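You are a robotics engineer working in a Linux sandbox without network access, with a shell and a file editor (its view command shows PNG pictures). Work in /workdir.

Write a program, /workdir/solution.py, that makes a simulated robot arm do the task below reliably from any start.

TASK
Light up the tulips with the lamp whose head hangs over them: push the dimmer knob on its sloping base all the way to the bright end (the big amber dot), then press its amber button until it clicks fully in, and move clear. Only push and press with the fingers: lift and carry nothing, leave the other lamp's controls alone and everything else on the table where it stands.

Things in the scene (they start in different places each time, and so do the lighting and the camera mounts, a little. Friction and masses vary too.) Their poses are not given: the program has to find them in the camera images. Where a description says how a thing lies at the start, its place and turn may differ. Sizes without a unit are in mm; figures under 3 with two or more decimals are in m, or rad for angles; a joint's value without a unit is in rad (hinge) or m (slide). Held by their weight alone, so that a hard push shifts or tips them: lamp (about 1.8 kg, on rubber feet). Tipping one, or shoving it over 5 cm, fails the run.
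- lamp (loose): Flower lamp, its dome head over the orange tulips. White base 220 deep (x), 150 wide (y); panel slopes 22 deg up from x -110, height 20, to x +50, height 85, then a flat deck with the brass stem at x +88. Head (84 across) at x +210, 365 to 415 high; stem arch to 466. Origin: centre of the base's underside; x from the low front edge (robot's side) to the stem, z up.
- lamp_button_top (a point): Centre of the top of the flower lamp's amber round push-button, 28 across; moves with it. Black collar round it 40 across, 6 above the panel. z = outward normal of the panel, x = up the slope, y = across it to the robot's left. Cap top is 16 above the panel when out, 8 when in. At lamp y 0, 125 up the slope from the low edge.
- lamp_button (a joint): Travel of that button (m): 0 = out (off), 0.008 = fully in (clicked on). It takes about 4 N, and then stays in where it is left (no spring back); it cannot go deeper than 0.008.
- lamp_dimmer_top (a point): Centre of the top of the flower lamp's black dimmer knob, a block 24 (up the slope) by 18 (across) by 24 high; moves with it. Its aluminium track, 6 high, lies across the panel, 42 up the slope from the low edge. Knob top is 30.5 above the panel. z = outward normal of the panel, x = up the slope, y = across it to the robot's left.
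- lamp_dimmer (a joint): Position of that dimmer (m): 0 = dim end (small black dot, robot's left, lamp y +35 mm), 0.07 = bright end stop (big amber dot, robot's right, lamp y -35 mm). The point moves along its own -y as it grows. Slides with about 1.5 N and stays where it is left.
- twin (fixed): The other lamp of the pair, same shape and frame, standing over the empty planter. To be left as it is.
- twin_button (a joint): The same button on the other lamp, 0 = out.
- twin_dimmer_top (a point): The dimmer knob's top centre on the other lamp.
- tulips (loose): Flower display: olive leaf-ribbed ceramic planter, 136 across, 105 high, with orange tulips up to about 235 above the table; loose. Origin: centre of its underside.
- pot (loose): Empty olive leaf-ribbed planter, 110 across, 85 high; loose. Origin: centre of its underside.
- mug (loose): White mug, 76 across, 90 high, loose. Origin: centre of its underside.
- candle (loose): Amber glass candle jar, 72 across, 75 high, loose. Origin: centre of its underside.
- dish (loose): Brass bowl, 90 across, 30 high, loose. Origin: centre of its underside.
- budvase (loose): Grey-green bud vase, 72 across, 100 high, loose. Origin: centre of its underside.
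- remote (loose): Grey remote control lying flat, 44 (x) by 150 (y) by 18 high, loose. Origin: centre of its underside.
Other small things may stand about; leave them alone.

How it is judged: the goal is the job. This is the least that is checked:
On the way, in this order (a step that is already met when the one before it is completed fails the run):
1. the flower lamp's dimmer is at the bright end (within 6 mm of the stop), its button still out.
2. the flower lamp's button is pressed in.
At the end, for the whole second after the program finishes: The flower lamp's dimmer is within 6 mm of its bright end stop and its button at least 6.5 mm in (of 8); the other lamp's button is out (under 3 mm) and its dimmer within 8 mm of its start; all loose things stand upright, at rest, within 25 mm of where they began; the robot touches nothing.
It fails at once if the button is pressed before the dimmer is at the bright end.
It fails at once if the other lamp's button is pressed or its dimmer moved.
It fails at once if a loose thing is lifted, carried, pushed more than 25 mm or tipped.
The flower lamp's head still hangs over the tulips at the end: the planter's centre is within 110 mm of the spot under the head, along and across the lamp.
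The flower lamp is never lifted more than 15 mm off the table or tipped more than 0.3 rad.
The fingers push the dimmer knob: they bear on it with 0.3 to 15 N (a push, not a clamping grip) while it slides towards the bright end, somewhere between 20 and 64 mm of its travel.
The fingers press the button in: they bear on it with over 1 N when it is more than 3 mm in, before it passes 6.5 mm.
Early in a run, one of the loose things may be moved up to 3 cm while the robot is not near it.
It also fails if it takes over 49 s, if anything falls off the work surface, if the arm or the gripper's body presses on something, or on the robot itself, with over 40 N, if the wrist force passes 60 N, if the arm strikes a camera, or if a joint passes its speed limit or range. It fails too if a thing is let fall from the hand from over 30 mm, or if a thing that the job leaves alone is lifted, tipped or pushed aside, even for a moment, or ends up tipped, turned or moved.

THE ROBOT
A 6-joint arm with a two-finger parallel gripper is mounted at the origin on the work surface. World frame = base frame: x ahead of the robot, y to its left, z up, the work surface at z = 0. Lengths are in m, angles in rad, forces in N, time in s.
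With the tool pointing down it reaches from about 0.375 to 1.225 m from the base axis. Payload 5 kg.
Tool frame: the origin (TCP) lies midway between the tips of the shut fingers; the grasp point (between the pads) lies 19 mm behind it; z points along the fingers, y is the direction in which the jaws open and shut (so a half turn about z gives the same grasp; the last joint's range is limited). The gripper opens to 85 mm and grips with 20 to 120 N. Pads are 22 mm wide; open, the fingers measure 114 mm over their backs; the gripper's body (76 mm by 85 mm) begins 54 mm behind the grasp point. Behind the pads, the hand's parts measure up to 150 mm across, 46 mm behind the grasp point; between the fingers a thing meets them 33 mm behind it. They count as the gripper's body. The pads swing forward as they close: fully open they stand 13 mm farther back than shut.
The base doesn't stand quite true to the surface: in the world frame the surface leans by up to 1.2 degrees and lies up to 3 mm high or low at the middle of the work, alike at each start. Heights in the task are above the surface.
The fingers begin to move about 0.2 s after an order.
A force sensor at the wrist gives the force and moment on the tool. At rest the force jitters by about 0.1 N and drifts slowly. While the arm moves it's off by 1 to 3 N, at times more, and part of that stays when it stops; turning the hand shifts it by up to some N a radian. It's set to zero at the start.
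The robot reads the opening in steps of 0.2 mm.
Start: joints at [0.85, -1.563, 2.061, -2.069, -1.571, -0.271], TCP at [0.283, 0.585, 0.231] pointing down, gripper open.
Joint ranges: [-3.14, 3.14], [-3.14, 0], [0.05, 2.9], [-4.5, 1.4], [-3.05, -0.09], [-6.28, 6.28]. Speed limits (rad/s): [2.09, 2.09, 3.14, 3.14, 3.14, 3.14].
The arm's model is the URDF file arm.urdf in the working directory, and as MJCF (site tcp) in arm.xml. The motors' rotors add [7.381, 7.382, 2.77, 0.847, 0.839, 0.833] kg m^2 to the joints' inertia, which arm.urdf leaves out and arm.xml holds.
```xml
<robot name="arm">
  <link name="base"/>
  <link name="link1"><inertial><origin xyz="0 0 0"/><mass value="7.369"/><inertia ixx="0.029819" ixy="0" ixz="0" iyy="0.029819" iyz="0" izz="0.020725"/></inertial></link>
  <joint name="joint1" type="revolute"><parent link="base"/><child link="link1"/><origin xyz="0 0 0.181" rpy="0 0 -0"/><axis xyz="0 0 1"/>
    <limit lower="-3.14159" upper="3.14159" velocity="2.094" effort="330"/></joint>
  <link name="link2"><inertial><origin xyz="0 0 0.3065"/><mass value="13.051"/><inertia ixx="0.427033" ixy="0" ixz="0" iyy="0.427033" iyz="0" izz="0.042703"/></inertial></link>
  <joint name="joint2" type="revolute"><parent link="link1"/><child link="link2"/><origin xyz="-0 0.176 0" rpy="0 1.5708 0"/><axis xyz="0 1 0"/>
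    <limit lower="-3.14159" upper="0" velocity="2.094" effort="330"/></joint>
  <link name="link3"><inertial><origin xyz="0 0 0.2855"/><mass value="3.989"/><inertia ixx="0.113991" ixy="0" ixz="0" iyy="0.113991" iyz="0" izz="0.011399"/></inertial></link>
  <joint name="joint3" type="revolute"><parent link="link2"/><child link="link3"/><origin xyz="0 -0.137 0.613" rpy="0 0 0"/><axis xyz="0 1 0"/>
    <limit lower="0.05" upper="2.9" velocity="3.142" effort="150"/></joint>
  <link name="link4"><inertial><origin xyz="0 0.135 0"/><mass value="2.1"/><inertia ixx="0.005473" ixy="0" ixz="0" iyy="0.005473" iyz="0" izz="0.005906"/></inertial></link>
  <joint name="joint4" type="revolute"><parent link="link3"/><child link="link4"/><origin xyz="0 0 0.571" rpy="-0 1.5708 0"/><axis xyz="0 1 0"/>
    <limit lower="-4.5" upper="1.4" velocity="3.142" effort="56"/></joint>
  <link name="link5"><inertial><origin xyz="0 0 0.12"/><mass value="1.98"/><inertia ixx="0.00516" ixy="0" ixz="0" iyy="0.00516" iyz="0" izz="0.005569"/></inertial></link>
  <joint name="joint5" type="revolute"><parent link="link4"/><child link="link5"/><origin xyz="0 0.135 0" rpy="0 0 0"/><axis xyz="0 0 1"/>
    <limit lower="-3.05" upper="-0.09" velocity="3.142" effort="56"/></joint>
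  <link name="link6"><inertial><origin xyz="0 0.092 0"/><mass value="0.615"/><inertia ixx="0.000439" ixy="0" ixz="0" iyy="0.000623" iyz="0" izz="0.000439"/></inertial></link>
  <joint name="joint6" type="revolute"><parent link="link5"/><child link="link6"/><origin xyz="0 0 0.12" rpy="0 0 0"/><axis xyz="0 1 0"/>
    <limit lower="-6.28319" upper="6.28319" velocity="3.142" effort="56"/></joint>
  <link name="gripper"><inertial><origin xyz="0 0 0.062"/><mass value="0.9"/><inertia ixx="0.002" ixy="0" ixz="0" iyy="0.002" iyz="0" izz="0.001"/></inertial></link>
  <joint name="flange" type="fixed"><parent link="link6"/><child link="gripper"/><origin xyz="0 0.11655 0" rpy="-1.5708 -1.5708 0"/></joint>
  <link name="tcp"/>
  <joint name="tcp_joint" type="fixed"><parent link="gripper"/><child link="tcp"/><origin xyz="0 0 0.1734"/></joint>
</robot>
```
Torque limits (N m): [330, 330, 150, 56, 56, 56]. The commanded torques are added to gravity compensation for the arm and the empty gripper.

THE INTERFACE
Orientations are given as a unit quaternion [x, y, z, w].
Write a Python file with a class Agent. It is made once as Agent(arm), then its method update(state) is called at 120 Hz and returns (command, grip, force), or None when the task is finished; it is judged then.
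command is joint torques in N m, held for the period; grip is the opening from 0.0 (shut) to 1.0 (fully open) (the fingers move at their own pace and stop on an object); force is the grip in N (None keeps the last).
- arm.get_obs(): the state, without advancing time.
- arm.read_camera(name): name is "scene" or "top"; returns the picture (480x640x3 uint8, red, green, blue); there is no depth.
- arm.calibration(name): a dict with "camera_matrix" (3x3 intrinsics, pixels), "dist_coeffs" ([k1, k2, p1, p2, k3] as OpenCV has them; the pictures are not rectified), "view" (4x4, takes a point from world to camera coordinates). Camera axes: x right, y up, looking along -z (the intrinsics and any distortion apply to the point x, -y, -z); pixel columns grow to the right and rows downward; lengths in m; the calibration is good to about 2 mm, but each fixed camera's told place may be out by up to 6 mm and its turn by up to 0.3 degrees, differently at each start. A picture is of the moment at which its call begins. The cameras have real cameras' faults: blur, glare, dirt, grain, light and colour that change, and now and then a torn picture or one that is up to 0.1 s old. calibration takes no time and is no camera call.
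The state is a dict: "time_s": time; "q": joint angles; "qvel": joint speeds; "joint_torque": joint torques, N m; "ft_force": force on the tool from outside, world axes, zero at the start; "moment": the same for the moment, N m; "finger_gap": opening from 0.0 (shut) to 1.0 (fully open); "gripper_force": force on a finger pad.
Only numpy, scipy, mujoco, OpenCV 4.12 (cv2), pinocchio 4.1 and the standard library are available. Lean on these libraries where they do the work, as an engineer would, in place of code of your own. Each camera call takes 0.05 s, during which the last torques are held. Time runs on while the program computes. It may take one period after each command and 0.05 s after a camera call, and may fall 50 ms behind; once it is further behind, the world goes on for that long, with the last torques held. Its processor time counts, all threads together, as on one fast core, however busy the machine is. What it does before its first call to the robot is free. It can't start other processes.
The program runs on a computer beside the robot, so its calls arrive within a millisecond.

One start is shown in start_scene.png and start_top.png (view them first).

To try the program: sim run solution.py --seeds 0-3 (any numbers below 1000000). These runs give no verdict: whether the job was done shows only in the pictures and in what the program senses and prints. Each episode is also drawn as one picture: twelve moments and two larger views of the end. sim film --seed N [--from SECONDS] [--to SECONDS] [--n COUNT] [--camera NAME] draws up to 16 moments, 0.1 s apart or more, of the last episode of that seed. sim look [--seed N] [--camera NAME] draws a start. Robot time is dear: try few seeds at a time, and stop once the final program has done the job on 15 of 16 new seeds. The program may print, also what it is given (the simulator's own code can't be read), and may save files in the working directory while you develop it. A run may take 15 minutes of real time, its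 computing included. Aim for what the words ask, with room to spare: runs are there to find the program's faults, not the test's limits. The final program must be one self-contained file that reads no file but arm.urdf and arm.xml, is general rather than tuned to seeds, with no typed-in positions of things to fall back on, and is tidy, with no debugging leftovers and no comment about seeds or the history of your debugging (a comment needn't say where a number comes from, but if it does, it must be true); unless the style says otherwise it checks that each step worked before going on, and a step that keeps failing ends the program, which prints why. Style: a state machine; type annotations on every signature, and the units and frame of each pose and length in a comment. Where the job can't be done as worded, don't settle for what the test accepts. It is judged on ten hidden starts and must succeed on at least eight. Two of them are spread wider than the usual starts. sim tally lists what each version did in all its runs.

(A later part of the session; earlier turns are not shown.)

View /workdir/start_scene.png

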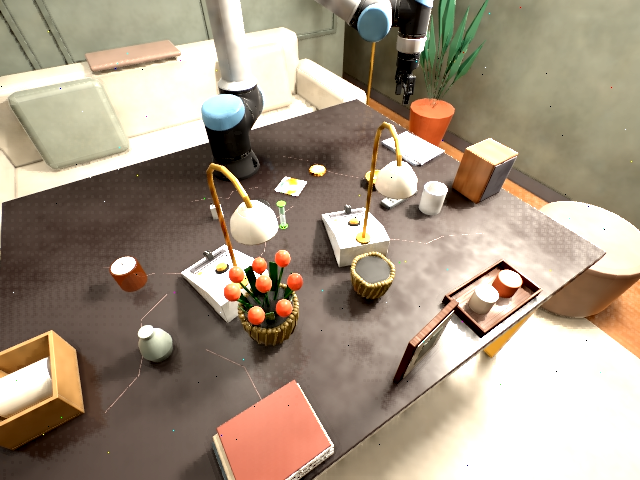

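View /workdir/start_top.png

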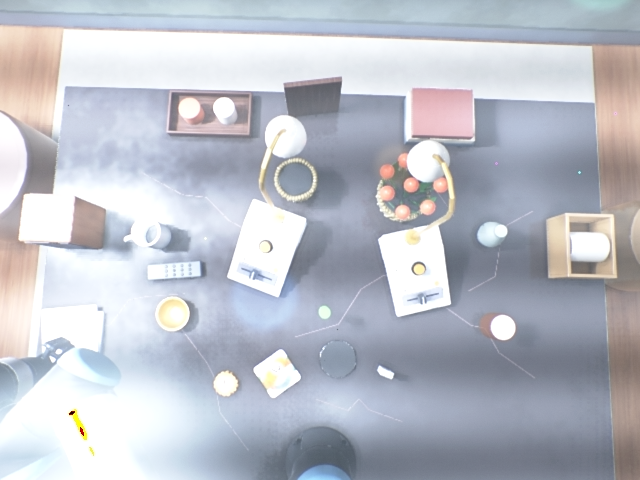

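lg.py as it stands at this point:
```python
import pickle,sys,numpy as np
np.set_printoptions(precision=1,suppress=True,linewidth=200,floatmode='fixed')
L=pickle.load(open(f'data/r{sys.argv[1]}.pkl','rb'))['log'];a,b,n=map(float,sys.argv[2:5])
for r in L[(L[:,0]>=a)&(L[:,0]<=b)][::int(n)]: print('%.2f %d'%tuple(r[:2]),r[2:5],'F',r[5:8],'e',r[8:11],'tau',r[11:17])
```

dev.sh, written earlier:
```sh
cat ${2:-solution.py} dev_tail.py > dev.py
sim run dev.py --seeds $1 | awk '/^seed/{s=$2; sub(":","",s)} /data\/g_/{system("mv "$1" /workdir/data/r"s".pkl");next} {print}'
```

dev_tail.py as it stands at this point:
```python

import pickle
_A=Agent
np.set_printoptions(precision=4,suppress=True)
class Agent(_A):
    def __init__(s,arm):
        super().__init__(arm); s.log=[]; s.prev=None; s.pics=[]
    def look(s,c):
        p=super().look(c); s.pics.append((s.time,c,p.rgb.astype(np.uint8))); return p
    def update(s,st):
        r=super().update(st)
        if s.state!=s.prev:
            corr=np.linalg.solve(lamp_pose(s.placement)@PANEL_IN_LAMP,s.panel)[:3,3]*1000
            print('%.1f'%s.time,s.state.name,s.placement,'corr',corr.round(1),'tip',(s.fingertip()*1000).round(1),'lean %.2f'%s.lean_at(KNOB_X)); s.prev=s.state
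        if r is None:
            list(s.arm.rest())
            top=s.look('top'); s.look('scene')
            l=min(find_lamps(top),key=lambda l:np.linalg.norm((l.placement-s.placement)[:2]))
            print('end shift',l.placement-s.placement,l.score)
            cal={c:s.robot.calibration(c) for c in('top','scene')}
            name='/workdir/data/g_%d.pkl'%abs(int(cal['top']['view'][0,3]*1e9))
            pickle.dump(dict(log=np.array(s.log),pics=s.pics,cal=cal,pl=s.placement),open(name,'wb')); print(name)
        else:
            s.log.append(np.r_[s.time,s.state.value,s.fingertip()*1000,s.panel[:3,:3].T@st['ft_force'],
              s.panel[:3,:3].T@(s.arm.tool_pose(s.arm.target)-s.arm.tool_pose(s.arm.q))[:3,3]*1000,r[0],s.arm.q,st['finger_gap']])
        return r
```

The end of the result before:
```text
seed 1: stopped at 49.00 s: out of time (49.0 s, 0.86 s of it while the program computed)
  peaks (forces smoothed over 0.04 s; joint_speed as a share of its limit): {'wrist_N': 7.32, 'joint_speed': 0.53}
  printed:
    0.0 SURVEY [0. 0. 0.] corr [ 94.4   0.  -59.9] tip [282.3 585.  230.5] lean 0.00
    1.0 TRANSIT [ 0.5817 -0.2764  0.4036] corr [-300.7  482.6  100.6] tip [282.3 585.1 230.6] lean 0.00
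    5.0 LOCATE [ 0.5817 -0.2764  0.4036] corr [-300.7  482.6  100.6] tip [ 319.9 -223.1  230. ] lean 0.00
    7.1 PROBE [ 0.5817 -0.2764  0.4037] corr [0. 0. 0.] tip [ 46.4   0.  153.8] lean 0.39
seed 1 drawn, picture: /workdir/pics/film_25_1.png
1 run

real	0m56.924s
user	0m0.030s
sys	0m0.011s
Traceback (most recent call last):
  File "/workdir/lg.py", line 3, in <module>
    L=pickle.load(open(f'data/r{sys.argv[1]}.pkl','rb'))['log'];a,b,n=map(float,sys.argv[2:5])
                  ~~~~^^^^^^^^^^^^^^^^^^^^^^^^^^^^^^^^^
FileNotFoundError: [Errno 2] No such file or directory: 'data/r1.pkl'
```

```bash
cd /workdir; sed -i 's/        r=super().update(st)/        r=super().update(st)\n        if s.time>CUT: r=None/' dev_tail.py; sed -i 's/^sim run/echo "CUT=${CUT:-47}" >> dev.py\nsim run/' dev.sh; CUT=14 bash dev.sh 1;  python lg.py 1 0 12 20; python lg.py 1 12 12.7 1
```

View /workdir/pics/film_25_1.png

```text
seed 1: ran (16.15 s, 1.2 s of it while the program computed)
  peaks (forces smoothed over 0.04 s; joint_speed as a share of its limit): {'wrist_N': 20.44, 'joint_speed': 0.53}
  printed:
    0.0 SURVEY [0. 0. 0.] corr [ 94.4   0.  -59.9] tip [282.3 585.  230.5] lean 0.00
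    1.0 TRANSIT [ 0.5817 -0.2764  0.4036] corr [-300.7  482.6  100.6] tip [282.3 585.1 230.6] lean 0.00
    5.0 LOCATE [ 0.5817 -0.2764  0.4036] corr [-300.7  482.6  100.6] tip [ 319.9 -223.1  230. ] lean 0.00
    7.1 PROBE [ 0.5817 -0.2764  0.4037] corr [0. 0. 0.] tip [ 46.4   0.  153.8] lean 0.39
    end shift [ 0.0002  0.0006 -0.0052] 0.5731919308400802
seed 1 drawn, picture: /workdir/pics/film_26_1.png
1 run
0.00 1 [282.3 585.0 230.5] F [0.0 0.0 0.0] e [ 901.7 -121.0 -169.5] tau [0.0 0.0 0.0 0.0 0.0 0.0]
1.14 2 [278.9 578.1 230.6] F [ 0.1  2.4 -0.8] e [-0.0 -0.0 -0.0] tau [ -4.2 -31.0  11.4   0.4  -0.2  -0.6]
1.31 2 [259.1 537.0 230.6] F [-0.1  2.5  2.0] e [ 0.0 -0.1 -0.1] tau [ -6.3 -27.8   8.2   1.1  -0.1  -0.8]
1.48 2 [226.4 469.2 230.3] F [0.9 1.6 0.3] e [ 0.0 -0.1  0.0] tau [-4.7 -7.2 -0.6  1.1  0.1 -0.6]
1.64 2 [195.2 404.6 230.2] F [-2.2  1.4 -0.9] e [-0.0 -0.1  0.0] tau [ 0.1 15.3 -5.3  0.0  0.1  0.1]
1.81 2 [175.7 364.2 230.0] F [-1.3 -0.2  1.0] e [0.0 0.0 0.1] tau [ 6.2 27.7 -6.4 -1.2  0.1  0.9]
1.98 2 [169.6 351.5 230.0] F [-0.2 -0.0  0.4] e [0.0 0.0 0.0] tau [ 4.2 13.6 -1.5 -0.7  0.0  0.5]
2.14 2 [169.7 351.1 230.0] F [-0.1  0.8  0.1] e [ 0.0  0.1 -0.0] tau [-3.3  0.3 -0.3 -0.1 -0.0 -0.1]
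2.31 2 [173.3 349.3 230.0] F [0.1 0.6 0.5] e [0.0 0.0 0.0] tau [-8.5  0.4 -0.2 -0.1 -0.1 -0.5]
2.48 2 [184.6 343.5 230.0] F [-0.4  0.5 -0.4] e [0.0 0.0 0.0] tau [-11.4   0.2  -0.2  -0.0  -0.1  -0.5]
2.64 2 [205.3 331.6 230.0] F [0.3 0.9 0.7] e [ 0.0 -0.0 -0.0] tau [-12.0   0.6  -0.4  -0.0  -0.1  -0.7]
2.81 2 [235.1 311.2 230.0] F [-0.8  0.4  1.5] e [ 0.0 -0.0 -0.0] tau [-14.3   2.2   0.2   0.1  -0.2  -0.7]
2.98 2 [271.6 279.9 230.0] F [-2.0  0.9 -0.6] e [ 0.0 -0.0  0.0] tau [-11.9   0.6   0.6  -0.1  -0.1  -0.7]
3.14 2 [310.2 236.4 230.0] F [-0.2  0.7  0.5] e [ 0.0 -0.0  0.0] tau [-10.7   1.5   0.9   0.0  -0.1  -0.6]
3.31 2 [345.5 180.9 230.0] F [-0.2  2.0 -0.3] e [ 0.0 -0.0  0.0] tau [-10.8   1.2   0.1   0.0  -0.1  -0.5]
3.48 2 [372.4 116.0 230.0] F [1.0 0.7 0.0] e [-0.0 -0.0 -0.0] tau [-5.7 -0.8  0.4  0.1 -0.1 -0.4]
3.64 2 [387.2  46.5 230.0] F [ 1.8 -0.5 -3.0] e [ 0.0 -0.0  0.0] tau [-2.8 -0.9  0.9 -0.0  0.0 -0.1]
3.81 2 [389.4 -22.0 230.0] F [ 1.0 -0.9  0.1] e [0.0 0.0 0.0] tau [ 0.9 -0.1  0.5  0.1 -0.0 -0.3]
3.98 2 [380.9 -83.8 230.1] F [-1.8  0.1 -2.7] e [-0.0  0.0 -0.1] tau [ 2.6 -0.2  1.2  0.1  0.1  0.1]
4.14 2 [ 365.9 -135.0  230.0] F [0.6 0.5 1.0] e [-0.0  0.0 -0.0] tau [ 6.2 -2.0  0.4  0.1  0.1  0.3]
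4.31 2 [ 349.1 -173.8  230.0] F [ 1.2 -0.7 -0.7] e [ 0.0  0.1 -0.0] tau [8.2 0.2 0.6 0.1 0.1 0.4]
4.47 2 [ 334.8 -200.1  230.0] F [-0.6 -0.4  0.5] e [ 0.0  0.0 -0.0] tau [ 9.3 -1.0  0.7  0.1  0.1  0.5]
4.64 2 [ 325.1 -215.4  230.0] F [ 0.3 -0.9  0.4] e [ 0.0  0.1 -0.0] tau [ 7.4 -0.7  0.4 -0.0  0.0  0.3]
4.81 2 [ 320.7 -221.9  230.0] F [-0.5 -0.1  0.3] e [0.0 0.0 0.0] tau [ 5.5 -0.8  0.3  0.1  0.1  0.3]
4.97 2 [ 319.9 -223.1  230.0] F [-0.4 -0.3  0.2] e [0.0 0.0 0.0] tau [ 1.4 -0.5 -0.8  0.0  0.0  0.0]
5.14 3 [ 321.7 -224.4  229.3] F [-0.5  0.6  0.7] e [ 0.0  0.0 -0.0] tau [-4.3 12.8 -1.0 -1.0  1.0 -0.2]
5.31 3 [ 335.1 -233.7  224.4] F [-1.7  0.8  0.4] e [-0.0  0.0 -0.0] tau [-4.9 16.4 -0.7 -1.2  1.3 -0.3]
5.47 3 [ 362.8 -253.0  214.1] F [-0.8  0.2  0.2] e [ 0.0 -0.0  0.0] tau [-2.5 12.4 -0.8 -0.7  1.0 -0.1]
5.64 3 [ 398.9 -278.2  200.9] F [ 0.9  0.5 -0.7] e [ 0.0  0.0 -0.1] tau [0.9 1.5 0.4 0.1 0.2 0.2]
5.81 3 [ 433.4 -302.2  188.1] F [-1.0 -0.9 -0.9] e [ 0.0 -0.0  0.0] tau [ 3.2 -9.7  1.7  0.6 -0.7  0.2]
5.97 3 [ 457.1 -318.8  179.4] F [-1.8 -1.3 -0.9] e [-0.0  0.0 -0.0] tau [  2.0 -14.5   2.2   0.8  -1.1   0.1]
6.14 3 [ 466.2 -325.1  176.1] F [-0.5 -0.1 -0.5] e [-0.0  0.0 -0.0] tau [  1.2 -10.2   1.1   0.5  -0.6   0.1]
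6.31 3 [ 466.7 -325.4  175.8] F [-1.2  0.2 -0.5] e [-0.0 -0.0  0.0] tau [-0.5 -0.4 -0.9 -0.2 -0.0 -0.1]
7.11 4 [ 46.4   0.0 153.8] F [-0.9  0.5  0.2] e [-0.0  0.0 -0.0] tau [ 2.0 -0.1  0.8 -0.4 -0.0  0.3]
7.28 4 [ 48.9   2.9 147.6] F [-1.4 -1.3  0.8] e [-0.0 -0.0 -0.0] tau [10.4  8.4  4.5 -1.5 -0.1  1.2]
7.44 4 [ 58.7  14.4 123.4] F [-0.5  0.6  1.8] e [ 0.0 -0.1  0.0] tau [ 7.3  8.5  2.5 -1.2  0.1  0.8]
7.61 4 [72.8 30.6 88.9] F [-1.5  0.4 -1.1] e [ 0.1 -0.0  0.0] tau [-3.9  0.1 -2.7  0.2 -0.2 -0.2]
7.78 4 [84.1 43.5 61.6] F [-0.3  0.1  0.0] e [ 0.0  0.0 -0.0] tau [ -8.5 -10.0  -3.7   1.2  -0.1  -1.1]
7.94 4 [88.0 47.9 52.2] F [-0.3 -0.0 -0.0] e [-0.0  0.0 -0.0] tau [-5.1 -4.7 -1.2  0.7  0.0 -0.6]
8.11 4 [88.1 48.0 50.8] F [-0.6  0.2  1.1] e [-0.1 -0.0  0.0] tau [ 1.9 11.6  1.0 -1.0 -0.1  0.3]
8.28 4 [88.0 48.1 39.4] F [-1.0  0.5  1.0] e [ 0.0 -0.1  0.1] tau [ 0.9  4.9 -0.2 -0.7 -0.0  0.3]
8.44 4 [88.0 48.0 23.3] F [-1.1  0.3 -0.7] e [ 0.0 -0.0  0.0] tau [-1.3 -7.7 -1.7  0.7  0.0 -0.2]
8.61 4 [88.0 48.0 16.2] F [-0.7  0.5 -0.5] e [-0.0  0.0 -0.0] tau [-0.6 -7.2 -1.1  0.4 -0.0 -0.2]
8.78 4 [88.0 48.0 16.0] F [-0.9  0.4  0.1] e [0.0 0.0 0.0] tau [ 0.7 -1.2 -0.3  0.0 -0.1  0.0]
8.94 4 [88.0 48.0 15.9] F [-1.1  0.6  0.4] e [-0.0 -0.0 -0.1] tau [ 0.4  4.6  0.7 -0.3  0.0  0.1]
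9.11 4 [88.0 48.0 14.5] F [-0.7 -0.3  0.3] e [-0.0 -0.0  0.0] tau [ 0.8 -0.3 -0.2 -0.0  0.0  0.0]
9.28 4 [88.0 48.0 13.2] F [-0.8  0.3  0.1] e [ 0.0 -0.0  0.0] tau [ 0.3  0.5  0.3 -0.0 -0.0  0.0]
9.44 4 [88.0 48.0 11.9] F [-0.7  0.3  0.4] e [-0.0  0.0 -0.0] tau [ 0.4  0.1 -0.2 -0.1  0.1 -0.0]
9.61 4 [88.0 48.0 10.6] F [-0.7  0.4  0.4] e [ 0.0  0.0 -0.0] tau [ 0.0 -0.5  0.2  0.0 -0.0 -0.0]
9.78 4 [88.0 48.0  9.2] F [-0.7  0.3  0.8] e [ 0.0 -0.0  0.0] tau [-0.4 -0.4  0.1  0.1 -0.0  0.1]
9.94 4 [88.0 48.0  7.9] F [-1.0  0.3  0.1] e [-0.0 -0.0  0.0] tau [-0.1 -0.6 -0.4  0.0 -0.0 -0.0]
10.11 4 [88.0 48.0  6.6] F [-0.5  0.0  0.5] e [-0.0  0.0 -0.0] tau [0.8 0.3 0.2 0.1 0.1 0.0]
10.28 4 [88.0 48.0  5.3] F [-0.6 -0.5  0.3] e [ 0.0  0.0 -0.0] tau [ 0.2  1.2  0.3 -0.0 -0.1 -0.0]
10.44 4 [88.0 48.0  3.9] F [-0.4  0.0  0.8] e [ 0.0 -0.0 -0.0] tau [ 1.0  0.8  0.1 -0.0  0.1 -0.0]
10.61 4 [88.0 48.0  2.6] F [-0.2  0.1 -0.4] e [-0.0 -0.0  0.0] tau [-0.6  0.5  0.8  0.0  0.1  0.0]
10.78 4 [88.0 47.9  1.3] F [-0.7  0.8  3.3] e [-0.0  0.1 -0.0] tau [ 0.2 -0.1  0.8  0.2 -0.0  0.0]
10.94 4 [88.0 48.0  1.1] F [-1.1  3.0 10.4] e [ 0.0  0.0 -0.0] tau [-2.3 -8.2 -0.3  1.1  0.2 -0.3]
11.11 4 [88.0 47.9  1.2] F [-2.0  4.3  8.7] e [-0.0  0.1 -0.0] tau [ 0.3 -1.0  0.4  0.6  0.1 -0.2]
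11.28 4 [88.0 48.0  1.3] F [-0.8  0.8  1.4] e [0.0 0.0 0.0] tau [ 0.2  2.0 -0.9 -0.3  0.2 -0.0]
11.44 4 [88.0 48.0  1.4] F [-0.7 -0.2  0.3] e [-0.0 -0.0 -0.0] tau [ 1.4  4.4  0.2 -0.3 -0.0  0.1]
11.61 4 [88.0 48.1  1.4] F [-0.8  0.0  0.3] e [ 0.0 -0.1 -0.1] tau [ 1.3  4.9  0.8 -0.4  0.1  0.1]
11.78 4 [88.0 48.1  1.2] F [-0.8  0.6  2.9] e [ 0.0 -0.1 -0.1] tau [ 0.1  4.6  1.2 -0.1  0.0  0.1]
11.94 4 [88.0 48.0  1.2] F [-1.7  2.2  8.7] e [0.0 0.0 0.0] tau [-1.3 -6.1 -0.3  0.9 -0.0 -0.2]
12.00 4 [88.0 48.0  1.3] F [-0.7 -0.3  0.4] e [ 0.0 -0.0  0.1] tau [ 1.7  2.6 -0.1 -0.2  0.0  0.1]
12.01 4 [87.9 48.1  1.4] F [-0.7 -0.4  0.2] e [ 0.1 -0.1  0.1] tau [ 0.9  3.5  0.2 -0.3 -0.1  0.1]
12.02 4 [88.0 48.0  1.4] F [-0.6 -0.4  0.2] e [ 0.0 -0.0  0.0] tau [ 0.5  6.2  0.5 -0.4 -0.0  0.1]
12.03 4 [88.0 48.1  1.4] F [-0.6 -0.4  0.4] e [ 0.0 -0.1 -0.0] tau [ 0.1  5.4 -0.3 -0.4  0.0  0.1]
12.03 4 [88.0 48.1  1.4] F [-0.5 -0.2  0.5] e [ 0.0 -0.1 -0.0] tau [ 0.8  4.6  0.3 -0.5 -0.1  0.1]
12.04 4 [88.0 48.1  1.4] F [-0.6 -0.1  0.2] e [ 0.0 -0.1 -0.0] tau [ 1.2  5.9  0.7 -0.3 -0.1  0.2]
12.05 4 [88.0 48.1  1.3] F [-0.8 -0.3  0.7] e [-0.0 -0.1 -0.1] tau [ 1.9  3.6 -0.0 -0.3 -0.0  0.2]
12.06 4 [88.0 48.1  1.3] F [-0.8  0.1  2.2] e [ 0.0 -0.1 -0.1] tau [ 1.0  4.4  0.2 -0.5 -0.1  0.2]
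12.07 4 [88.0 48.1  1.2] F [-1.2  0.7  4.3] e [ 0.0 -0.1 -0.1] tau [-1.3 -1.1  0.3  0.3 -0.0 -0.1]
12.07 4 [88.0 48.0  1.2] F [-1.4  1.9  7.0] e [-0.0 -0.0 -0.0] tau [-1.5 -7.8  0.1  1.0  0.2 -0.2]
12.08 4 [88.0 48.0  1.2] F [-1.7  2.9  8.9] e [0.0 0.0 0.0] tau [-1.1 -5.3  0.0  0.8  0.2 -0.2]
12.09 4 [88.0 48.0  1.2] F [-1.8  3.6  8.7] e [-0.0  0.0  0.1] tau [ 0.2 -2.2  1.1  0.6  0.1 -0.2]
12.10 4 [88.0 48.0  1.2] F [-1.7  3.8  7.2] e [-0.0  0.0  0.1] tau [-1.7 -1.1 -0.6  0.2  0.1 -0.1]
12.11 4 [88.0 48.0  1.2] F [-1.5  3.0  5.9] e [-0.0  0.0  0.1] tau [-0.5  0.1 -0.5  0.1  0.1 -0.1]
12.12 4 [88.0 48.0  1.2] F [-1.0  2.4  4.2] e [-0.0 -0.0  0.1] tau [-0.5  0.8 -0.5  0.0  0.0 -0.0]
12.12 4 [88.0 48.0  1.3] F [-0.7  1.5  2.6] e [-0.0 -0.0  0.1] tau [ 0.4 -0.6 -1.1 -0.1  0.0 -0.0]
12.13 4 [88.0 48.0  1.3] F [-0.7  1.0  1.4] e [ 0.0 -0.0  0.1] tau [-0.4  1.8 -0.4 -0.2 -0.0  0.0]
12.14 4 [88.0 48.0  1.4] F [-0.7  0.5  0.4] e [ 0.0 -0.0  0.1] tau [ 0.9  1.8  0.3 -0.3 -0.1  0.0]
12.15 4 [88.0 48.1  1.4] F [-0.8 -0.0  0.1] e [ 0.0 -0.1  0.1] tau [ 1.5  3.6  0.2 -0.3 -0.1  0.1]
12.16 4 [88.0 48.0  1.4] F [-0.6 -0.3  0.3] e [ 0.0 -0.0  0.0] tau [ 1.1  4.3  0.3 -0.5 -0.1  0.1]
12.17 4 [88.0 48.0  1.4] F [-0.7 -0.1  0.3] e [-0.0 -0.0 -0.0] tau [ 1.2  5.2  0.6 -0.5  0.0 -0.0]
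12.18 4 [88.0 48.1  1.4] F [-0.8  0.0  0.4] e [ 0.0 -0.1 -0.0] tau [-0.5  5.1  0.7 -0.5 -0.1  0.2]
12.18 4 [88.0 48.1  1.4] F [-0.5 -0.0  0.4] e [-0.0 -0.1 -0.1] tau [ 0.6  5.4  0.1 -0.4  0.0  0.1]
12.19 4 [88.0 48.1  1.4] F [-0.6  0.1  0.6] e [-0.0 -0.1 -0.1] tau [ 1.6  4.8  0.0 -0.4 -0.0  0.0]
12.20 4 [88.0 48.1  1.3] F [-0.7  0.2  0.6] e [ 0.0 -0.1 -0.1] tau [ 0.9  5.3  0.6 -0.4 -0.0  0.1]
12.21 4 [88.0 48.0  1.3] F [-0.7  0.3  2.1] e [-0.0 -0.0 -0.1] tau [ 0.2  4.2  0.6 -0.4 -0.0  0.2]
12.22 4 [88.0 48.0  1.2] F [-0.8  0.9  4.7] e [-0.0 -0.0 -0.1] tau [-0.0 -3.0 -0.6  0.3  0.0 -0.0]
12.22 4 [88.0 48.0  1.2] F [-1.3  2.4  8.3] e [-0.0 -0.0 -0.0] tau [-1.6 -8.7  0.7  1.2  0.1 -0.3]
12.23 4 [88.0 48.0  1.2] F [-1.7  3.8 10.0] e [-0.0  0.0  0.0] tau [-1.6 -6.2 -0.1  0.9 -0.0 -0.3]
12.24 4 [88.0 48.0  1.1] F [-1.8  4.2  9.3] e [-0.0  0.0  0.1] tau [-0.7 -2.8 -0.0  0.5  0.1 -0.2]
12.25 4 [88.0 48.0  1.2] F [-1.6  4.3  7.4] e [-0.0  0.0  0.1] tau [-1.8 -2.0 -0.8  0.1  0.2 -0.1]
12.26 4 [88.0 48.0  1.2] F [-1.2  3.9  5.4] e [-0.0  0.0  0.1] tau [-0.6  1.5 -0.3  0.1 -0.0 -0.1]
12.27 4 [88.0 48.0  1.3] F [-1.0  3.0  3.4] e [-0.0  0.0  0.1] tau [ 0.0  0.7 -0.8 -0.1 -0.0 -0.1]
12.28 4 [88.0 48.0  1.3] F [-0.7  1.8  2.0] e [0.0 0.0 0.1] tau [ 0.7  0.8 -0.6 -0.3 -0.0  0.1]
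12.28 4 [88.0 48.0  1.3] F [-0.6  0.9  1.0] e [0.0 0.0 0.0] tau [-0.4  4.0 -0.1 -0.3 -0.1  0.0]
12.29 4 [88.0 48.0  1.4] F [-0.5  0.3  0.6] e [ 0.0 -0.0  0.0] tau [ 1.3  3.5 -0.3 -0.4 -0.1  0.0]
12.30 4 [88.0 48.0  1.4] F [-0.5  0.2  0.7] e [-0.0 -0.0 -0.0] tau [ 0.7  5.4 -0.2 -0.3 -0.1  0.0]
12.31 4 [88.0 48.0  1.4] F [-0.6  0.2  0.6] e [-0.0 -0.0 -0.0] tau [ 1.6  5.2  0.9 -0.4  0.0  0.1]
12.32 4 [88.0 48.1  1.4] F [-0.7  0.0  0.7] e [ 0.0 -0.1 -0.0] tau [-0.5  4.0 -0.6 -0.5 -0.1  0.1]
12.32 4 [88.0 48.0  1.4] F [-0.5 -0.0  0.5] e [ 0.0 -0.0 -0.1] tau [ 0.8  4.9  0.9 -0.4 -0.0  0.2]
12.33 4 [88.0 48.0  1.3] F [-0.6  0.0  0.8] e [ 0.0 -0.0 -0.1] tau [ 1.2  4.0  0.1 -0.4  0.0  0.1]
12.34 4 [88.0 48.0  1.3] F [-0.6  0.1  1.7] e [-0.0 -0.0 -0.1] tau [ 0.6  5.1  1.0 -0.4 -0.1  0.2]
12.35 4 [88.0 48.0  1.2] F [-0.6  0.8  3.6] e [ 0.0 -0.0 -0.1] tau [ 0.1 -0.5  0.1 -0.0  0.0  0.0]
12.36 4 [88.0 48.0  1.2] F [-0.8  1.8  6.3] e [ 0.0 -0.0 -0.0] tau [-1.7 -6.0 -0.2  0.9  0.0 -0.2]
12.37 4 [88.0 48.0  1.2] F [-1.3  2.9  8.3] e [0.0 0.0 0.0] tau [-0.6 -4.9 -0.2  0.9 -0.0 -0.2]
12.38 4 [88.0 48.0  1.2] F [-1.8  3.6  8.4] e [0.0 0.0 0.1] tau [-0.0 -4.7 -0.5  0.5 -0.1 -0.2]
12.38 4 [88.0 47.9  1.2] F [-1.8  3.8  7.3] e [0.0 0.1 0.1] tau [-1.1 -1.2  0.5  0.4  0.0 -0.1]
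12.39 4 [88.0 48.0  1.2] F [-1.5  3.4  5.8] e [-0.0  0.0  0.1] tau [-0.5 -1.9 -0.9 -0.0 -0.0 -0.1]
12.40 4 [88.0 48.0  1.2] F [-1.2  2.6  4.4] e [-0.0  0.0  0.1] tau [ 0.2  0.0 -0.4 -0.1  0.0 -0.1]
12.41 4 [88.0 48.0  1.3] F [-1.1  2.0  2.9] e [-0.0  0.0  0.1] tau [-0.3  0.9 -0.3 -0.1  0.0  0.0]
12.42 4 [88.0 48.0  1.3] F [-0.8  0.9  1.8] e [-0.0 -0.0  0.1] tau [-0.1  1.1 -0.5 -0.3  0.0 -0.1]
12.43 4 [88.0 48.0  1.3] F [-0.6  0.3  1.0] e [ 0.0 -0.0  0.1] tau [ 1.2  4.2 -0.1 -0.2 -0.0  0.0]
12.43 4 [88.0 48.0  1.4] F [-0.9 -0.0  0.8] e [-0.0 -0.0  0.0] tau [-0.2  4.2 -0.9 -0.5 -0.2  0.1]
12.44 4 [88.0 48.0  1.4] F [-0.7  0.2  0.7] e [-0.0 -0.0 -0.0] tau [ 0.6  4.3  0.1 -0.4 -0.1  0.0]
12.45 4 [88.0 48.0  1.4] F [-0.6  0.3  0.7] e [ 0.0 -0.0 -0.0] tau [ 2.1  4.1  0.2 -0.4 -0.0  0.2]
12.46 4 [88.0 48.0  1.4] F [-0.9  0.1  0.9] e [ 0.0 -0.0 -0.0] tau [ 0.7  4.5  1.3 -0.3  0.0  0.2]
12.47 4 [88.0 48.0  1.4] F [-0.7 -0.1  1.0] e [ 0.0 -0.0 -0.1] tau [ 0.9  5.2  0.1 -0.5  0.1  0.2]
12.47 4 [88.0 48.0  1.3] F [-0.7  0.2  1.0] e [ 0.0 -0.0 -0.1] tau [-0.2  3.5  0.1 -0.4 -0.1  0.1]
12.48 4 [88.0 48.0  1.3] F [-0.8  0.5  1.2] e [ 0.0 -0.0 -0.1] tau [ 1.3  5.1  1.0 -0.3 -0.0  0.2]
12.49 4 [88.0 48.0  1.3] F [-0.9  0.6  2.8] e [-0.0  0.0 -0.1] tau [-0.2  2.6 -0.2 -0.2  0.1  0.1]
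12.50 4 [88.0 48.0  1.2] F [-1.1  1.3  5.4] e [-0.0  0.0 -0.1] tau [-0.2 -5.4  0.0  0.5  0.0 -0.2]
12.51 4 [88.0 48.0  1.2] F [-1.2  2.6  8.2] e [-0.0  0.0 -0.0] tau [-2.6 -7.7  0.3  1.0  0.0 -0.2]
12.52 4 [88.0 48.0  1.2] F [-1.5  3.6  9.1] e [-0.0  0.0  0.1] tau [-0.3 -4.7  0.7  0.8  0.1 -0.2]
12.53 4 [88.0 47.9  1.2] F [-1.6  3.7  8.0] e [-0.0  0.1  0.1] tau [ 0.1 -1.8 -0.8  0.4  0.1 -0.3]
12.53 4 [88.0 47.9  1.2] F [-1.4  3.4  6.6] e [-0.0  0.1  0.1] tau [-0.7 -1.0 -0.2  0.2  0.1 -0.1]
12.54 4 [88.0 47.9  1.2] F [-1.2  3.0  5.0] e [0.0 0.1 0.1] tau [-0.7  0.7 -0.8 -0.0  0.0 -0.1]
12.55 4 [88.0 48.0  1.3] F [-0.8  2.1  3.5] e [0.0 0.0 0.1] tau [ 0.2  0.6 -0.5  0.0 -0.0  0.0]
12.56 4 [88.0 48.0  1.3] F [-0.7  1.3  2.2] e [-0.0  0.0  0.1] tau [-0.5 -0.1 -1.1 -0.3 -0.1  0.1]
12.57 4 [88.0 48.0  1.3] F [-0.5  0.9  1.2] e [-0.0  0.0  0.1] tau [-0.4  4.0  0.8 -0.3 -0.0  0.0]
12.57 4 [88.0 48.0  1.4] F [-0.5  0.5  0.8] e [0.0 0.0 0.0] tau [ 0.7  2.8 -0.3 -0.4  0.1  0.1]
12.58 4 [88.0 48.0  1.4] F [-0.5  0.3  0.8] e [-0.0  0.0 -0.0] tau [ 1.0  3.4  0.6 -0.3  0.0  0.1]
12.59 4 [88.0 48.0  1.4] F [-0.4  0.4  0.8] e [-0.0  0.0 -0.0] tau [ 0.4  4.3  0.1 -0.5 -0.1  0.0]
12.60 4 [88.0 48.0  1.4] F [-0.6  0.4  0.8] e [-0.0  0.0 -0.1] tau [ 1.3  6.1  0.4 -0.4  0.0  0.2]
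12.61 4 [88.0 48.0  1.4] F [-0.6  0.6  0.9] e [ 0.0  0.0 -0.1] tau [ 1.4  6.3  0.0 -0.5 -0.1  0.2]
12.62 4 [88.0 48.0  1.4] F [-0.4  0.3  1.1] e [-0.0  0.0 -0.1] tau [ 1.0  5.9  0.9 -0.4  0.0  0.1]
12.62 4 [88.0 48.0  1.3] F [-0.5  0.3  1.3] e [-0.0  0.0 -0.2] tau [ 1.1  5.4  1.0 -0.3 -0.1  0.1]
12.63 4 [88.0 48.0  1.3] F [-0.6  0.7  3.4] e [-0.0  0.0 -0.1] tau [ 0.4 -0.8  0.2  0.0  0.0 -0.0]
12.64 4 [88.0 48.0  1.2] F [-0.7  1.4  6.3] e [-0.0  0.0 -0.1] tau [-1.7 -6.1  0.1  0.8 -0.0 -0.1]
12.65 4 [88.0 47.9  1.2] F [-0.9  2.5  8.8] e [ 0.0  0.1 -0.0] tau [-1.1 -6.4  0.8  1.1 -0.1 -0.2]
12.66 4 [88.0 47.9  1.2] F [-1.3  3.4  9.2] e [0.0 0.1 0.1] tau [-0.2 -4.4 -0.2  0.8  0.0 -0.2]
12.67 4 [88.0 47.9  1.2] F [-1.3  3.8  8.3] e [-0.0  0.1  0.1] tau [-1.3 -1.8  0.5  0.7  0.1 -0.2]
12.68 4 [88.0 47.9  1.2] F [-1.0  3.7  6.7] e [-0.0  0.1  0.1] tau [-0.0 -0.5 -1.0  0.3  0.1 -0.1]
12.68 4 [88.0 47.9  1.2] F [-1.0  3.0  5.0] e [-0.0  0.1  0.1] tau [ 0.2  0.1 -0.3  0.1  0.0 -0.1]
12.69 4 [88.0 47.9  1.3] F [-1.0  2.4  3.5] e [-0.0  0.1  0.1] tau [-0.7  0.3  0.1 -0.1 -0.1  0.1]
12.70 4 [88.0 47.9  1.3] F [-0.6  1.5  2.3] e [0.0 0.1 0.1] tau [-0.5  2.5 -0.0 -0.1 -0.0 -0.0]
```

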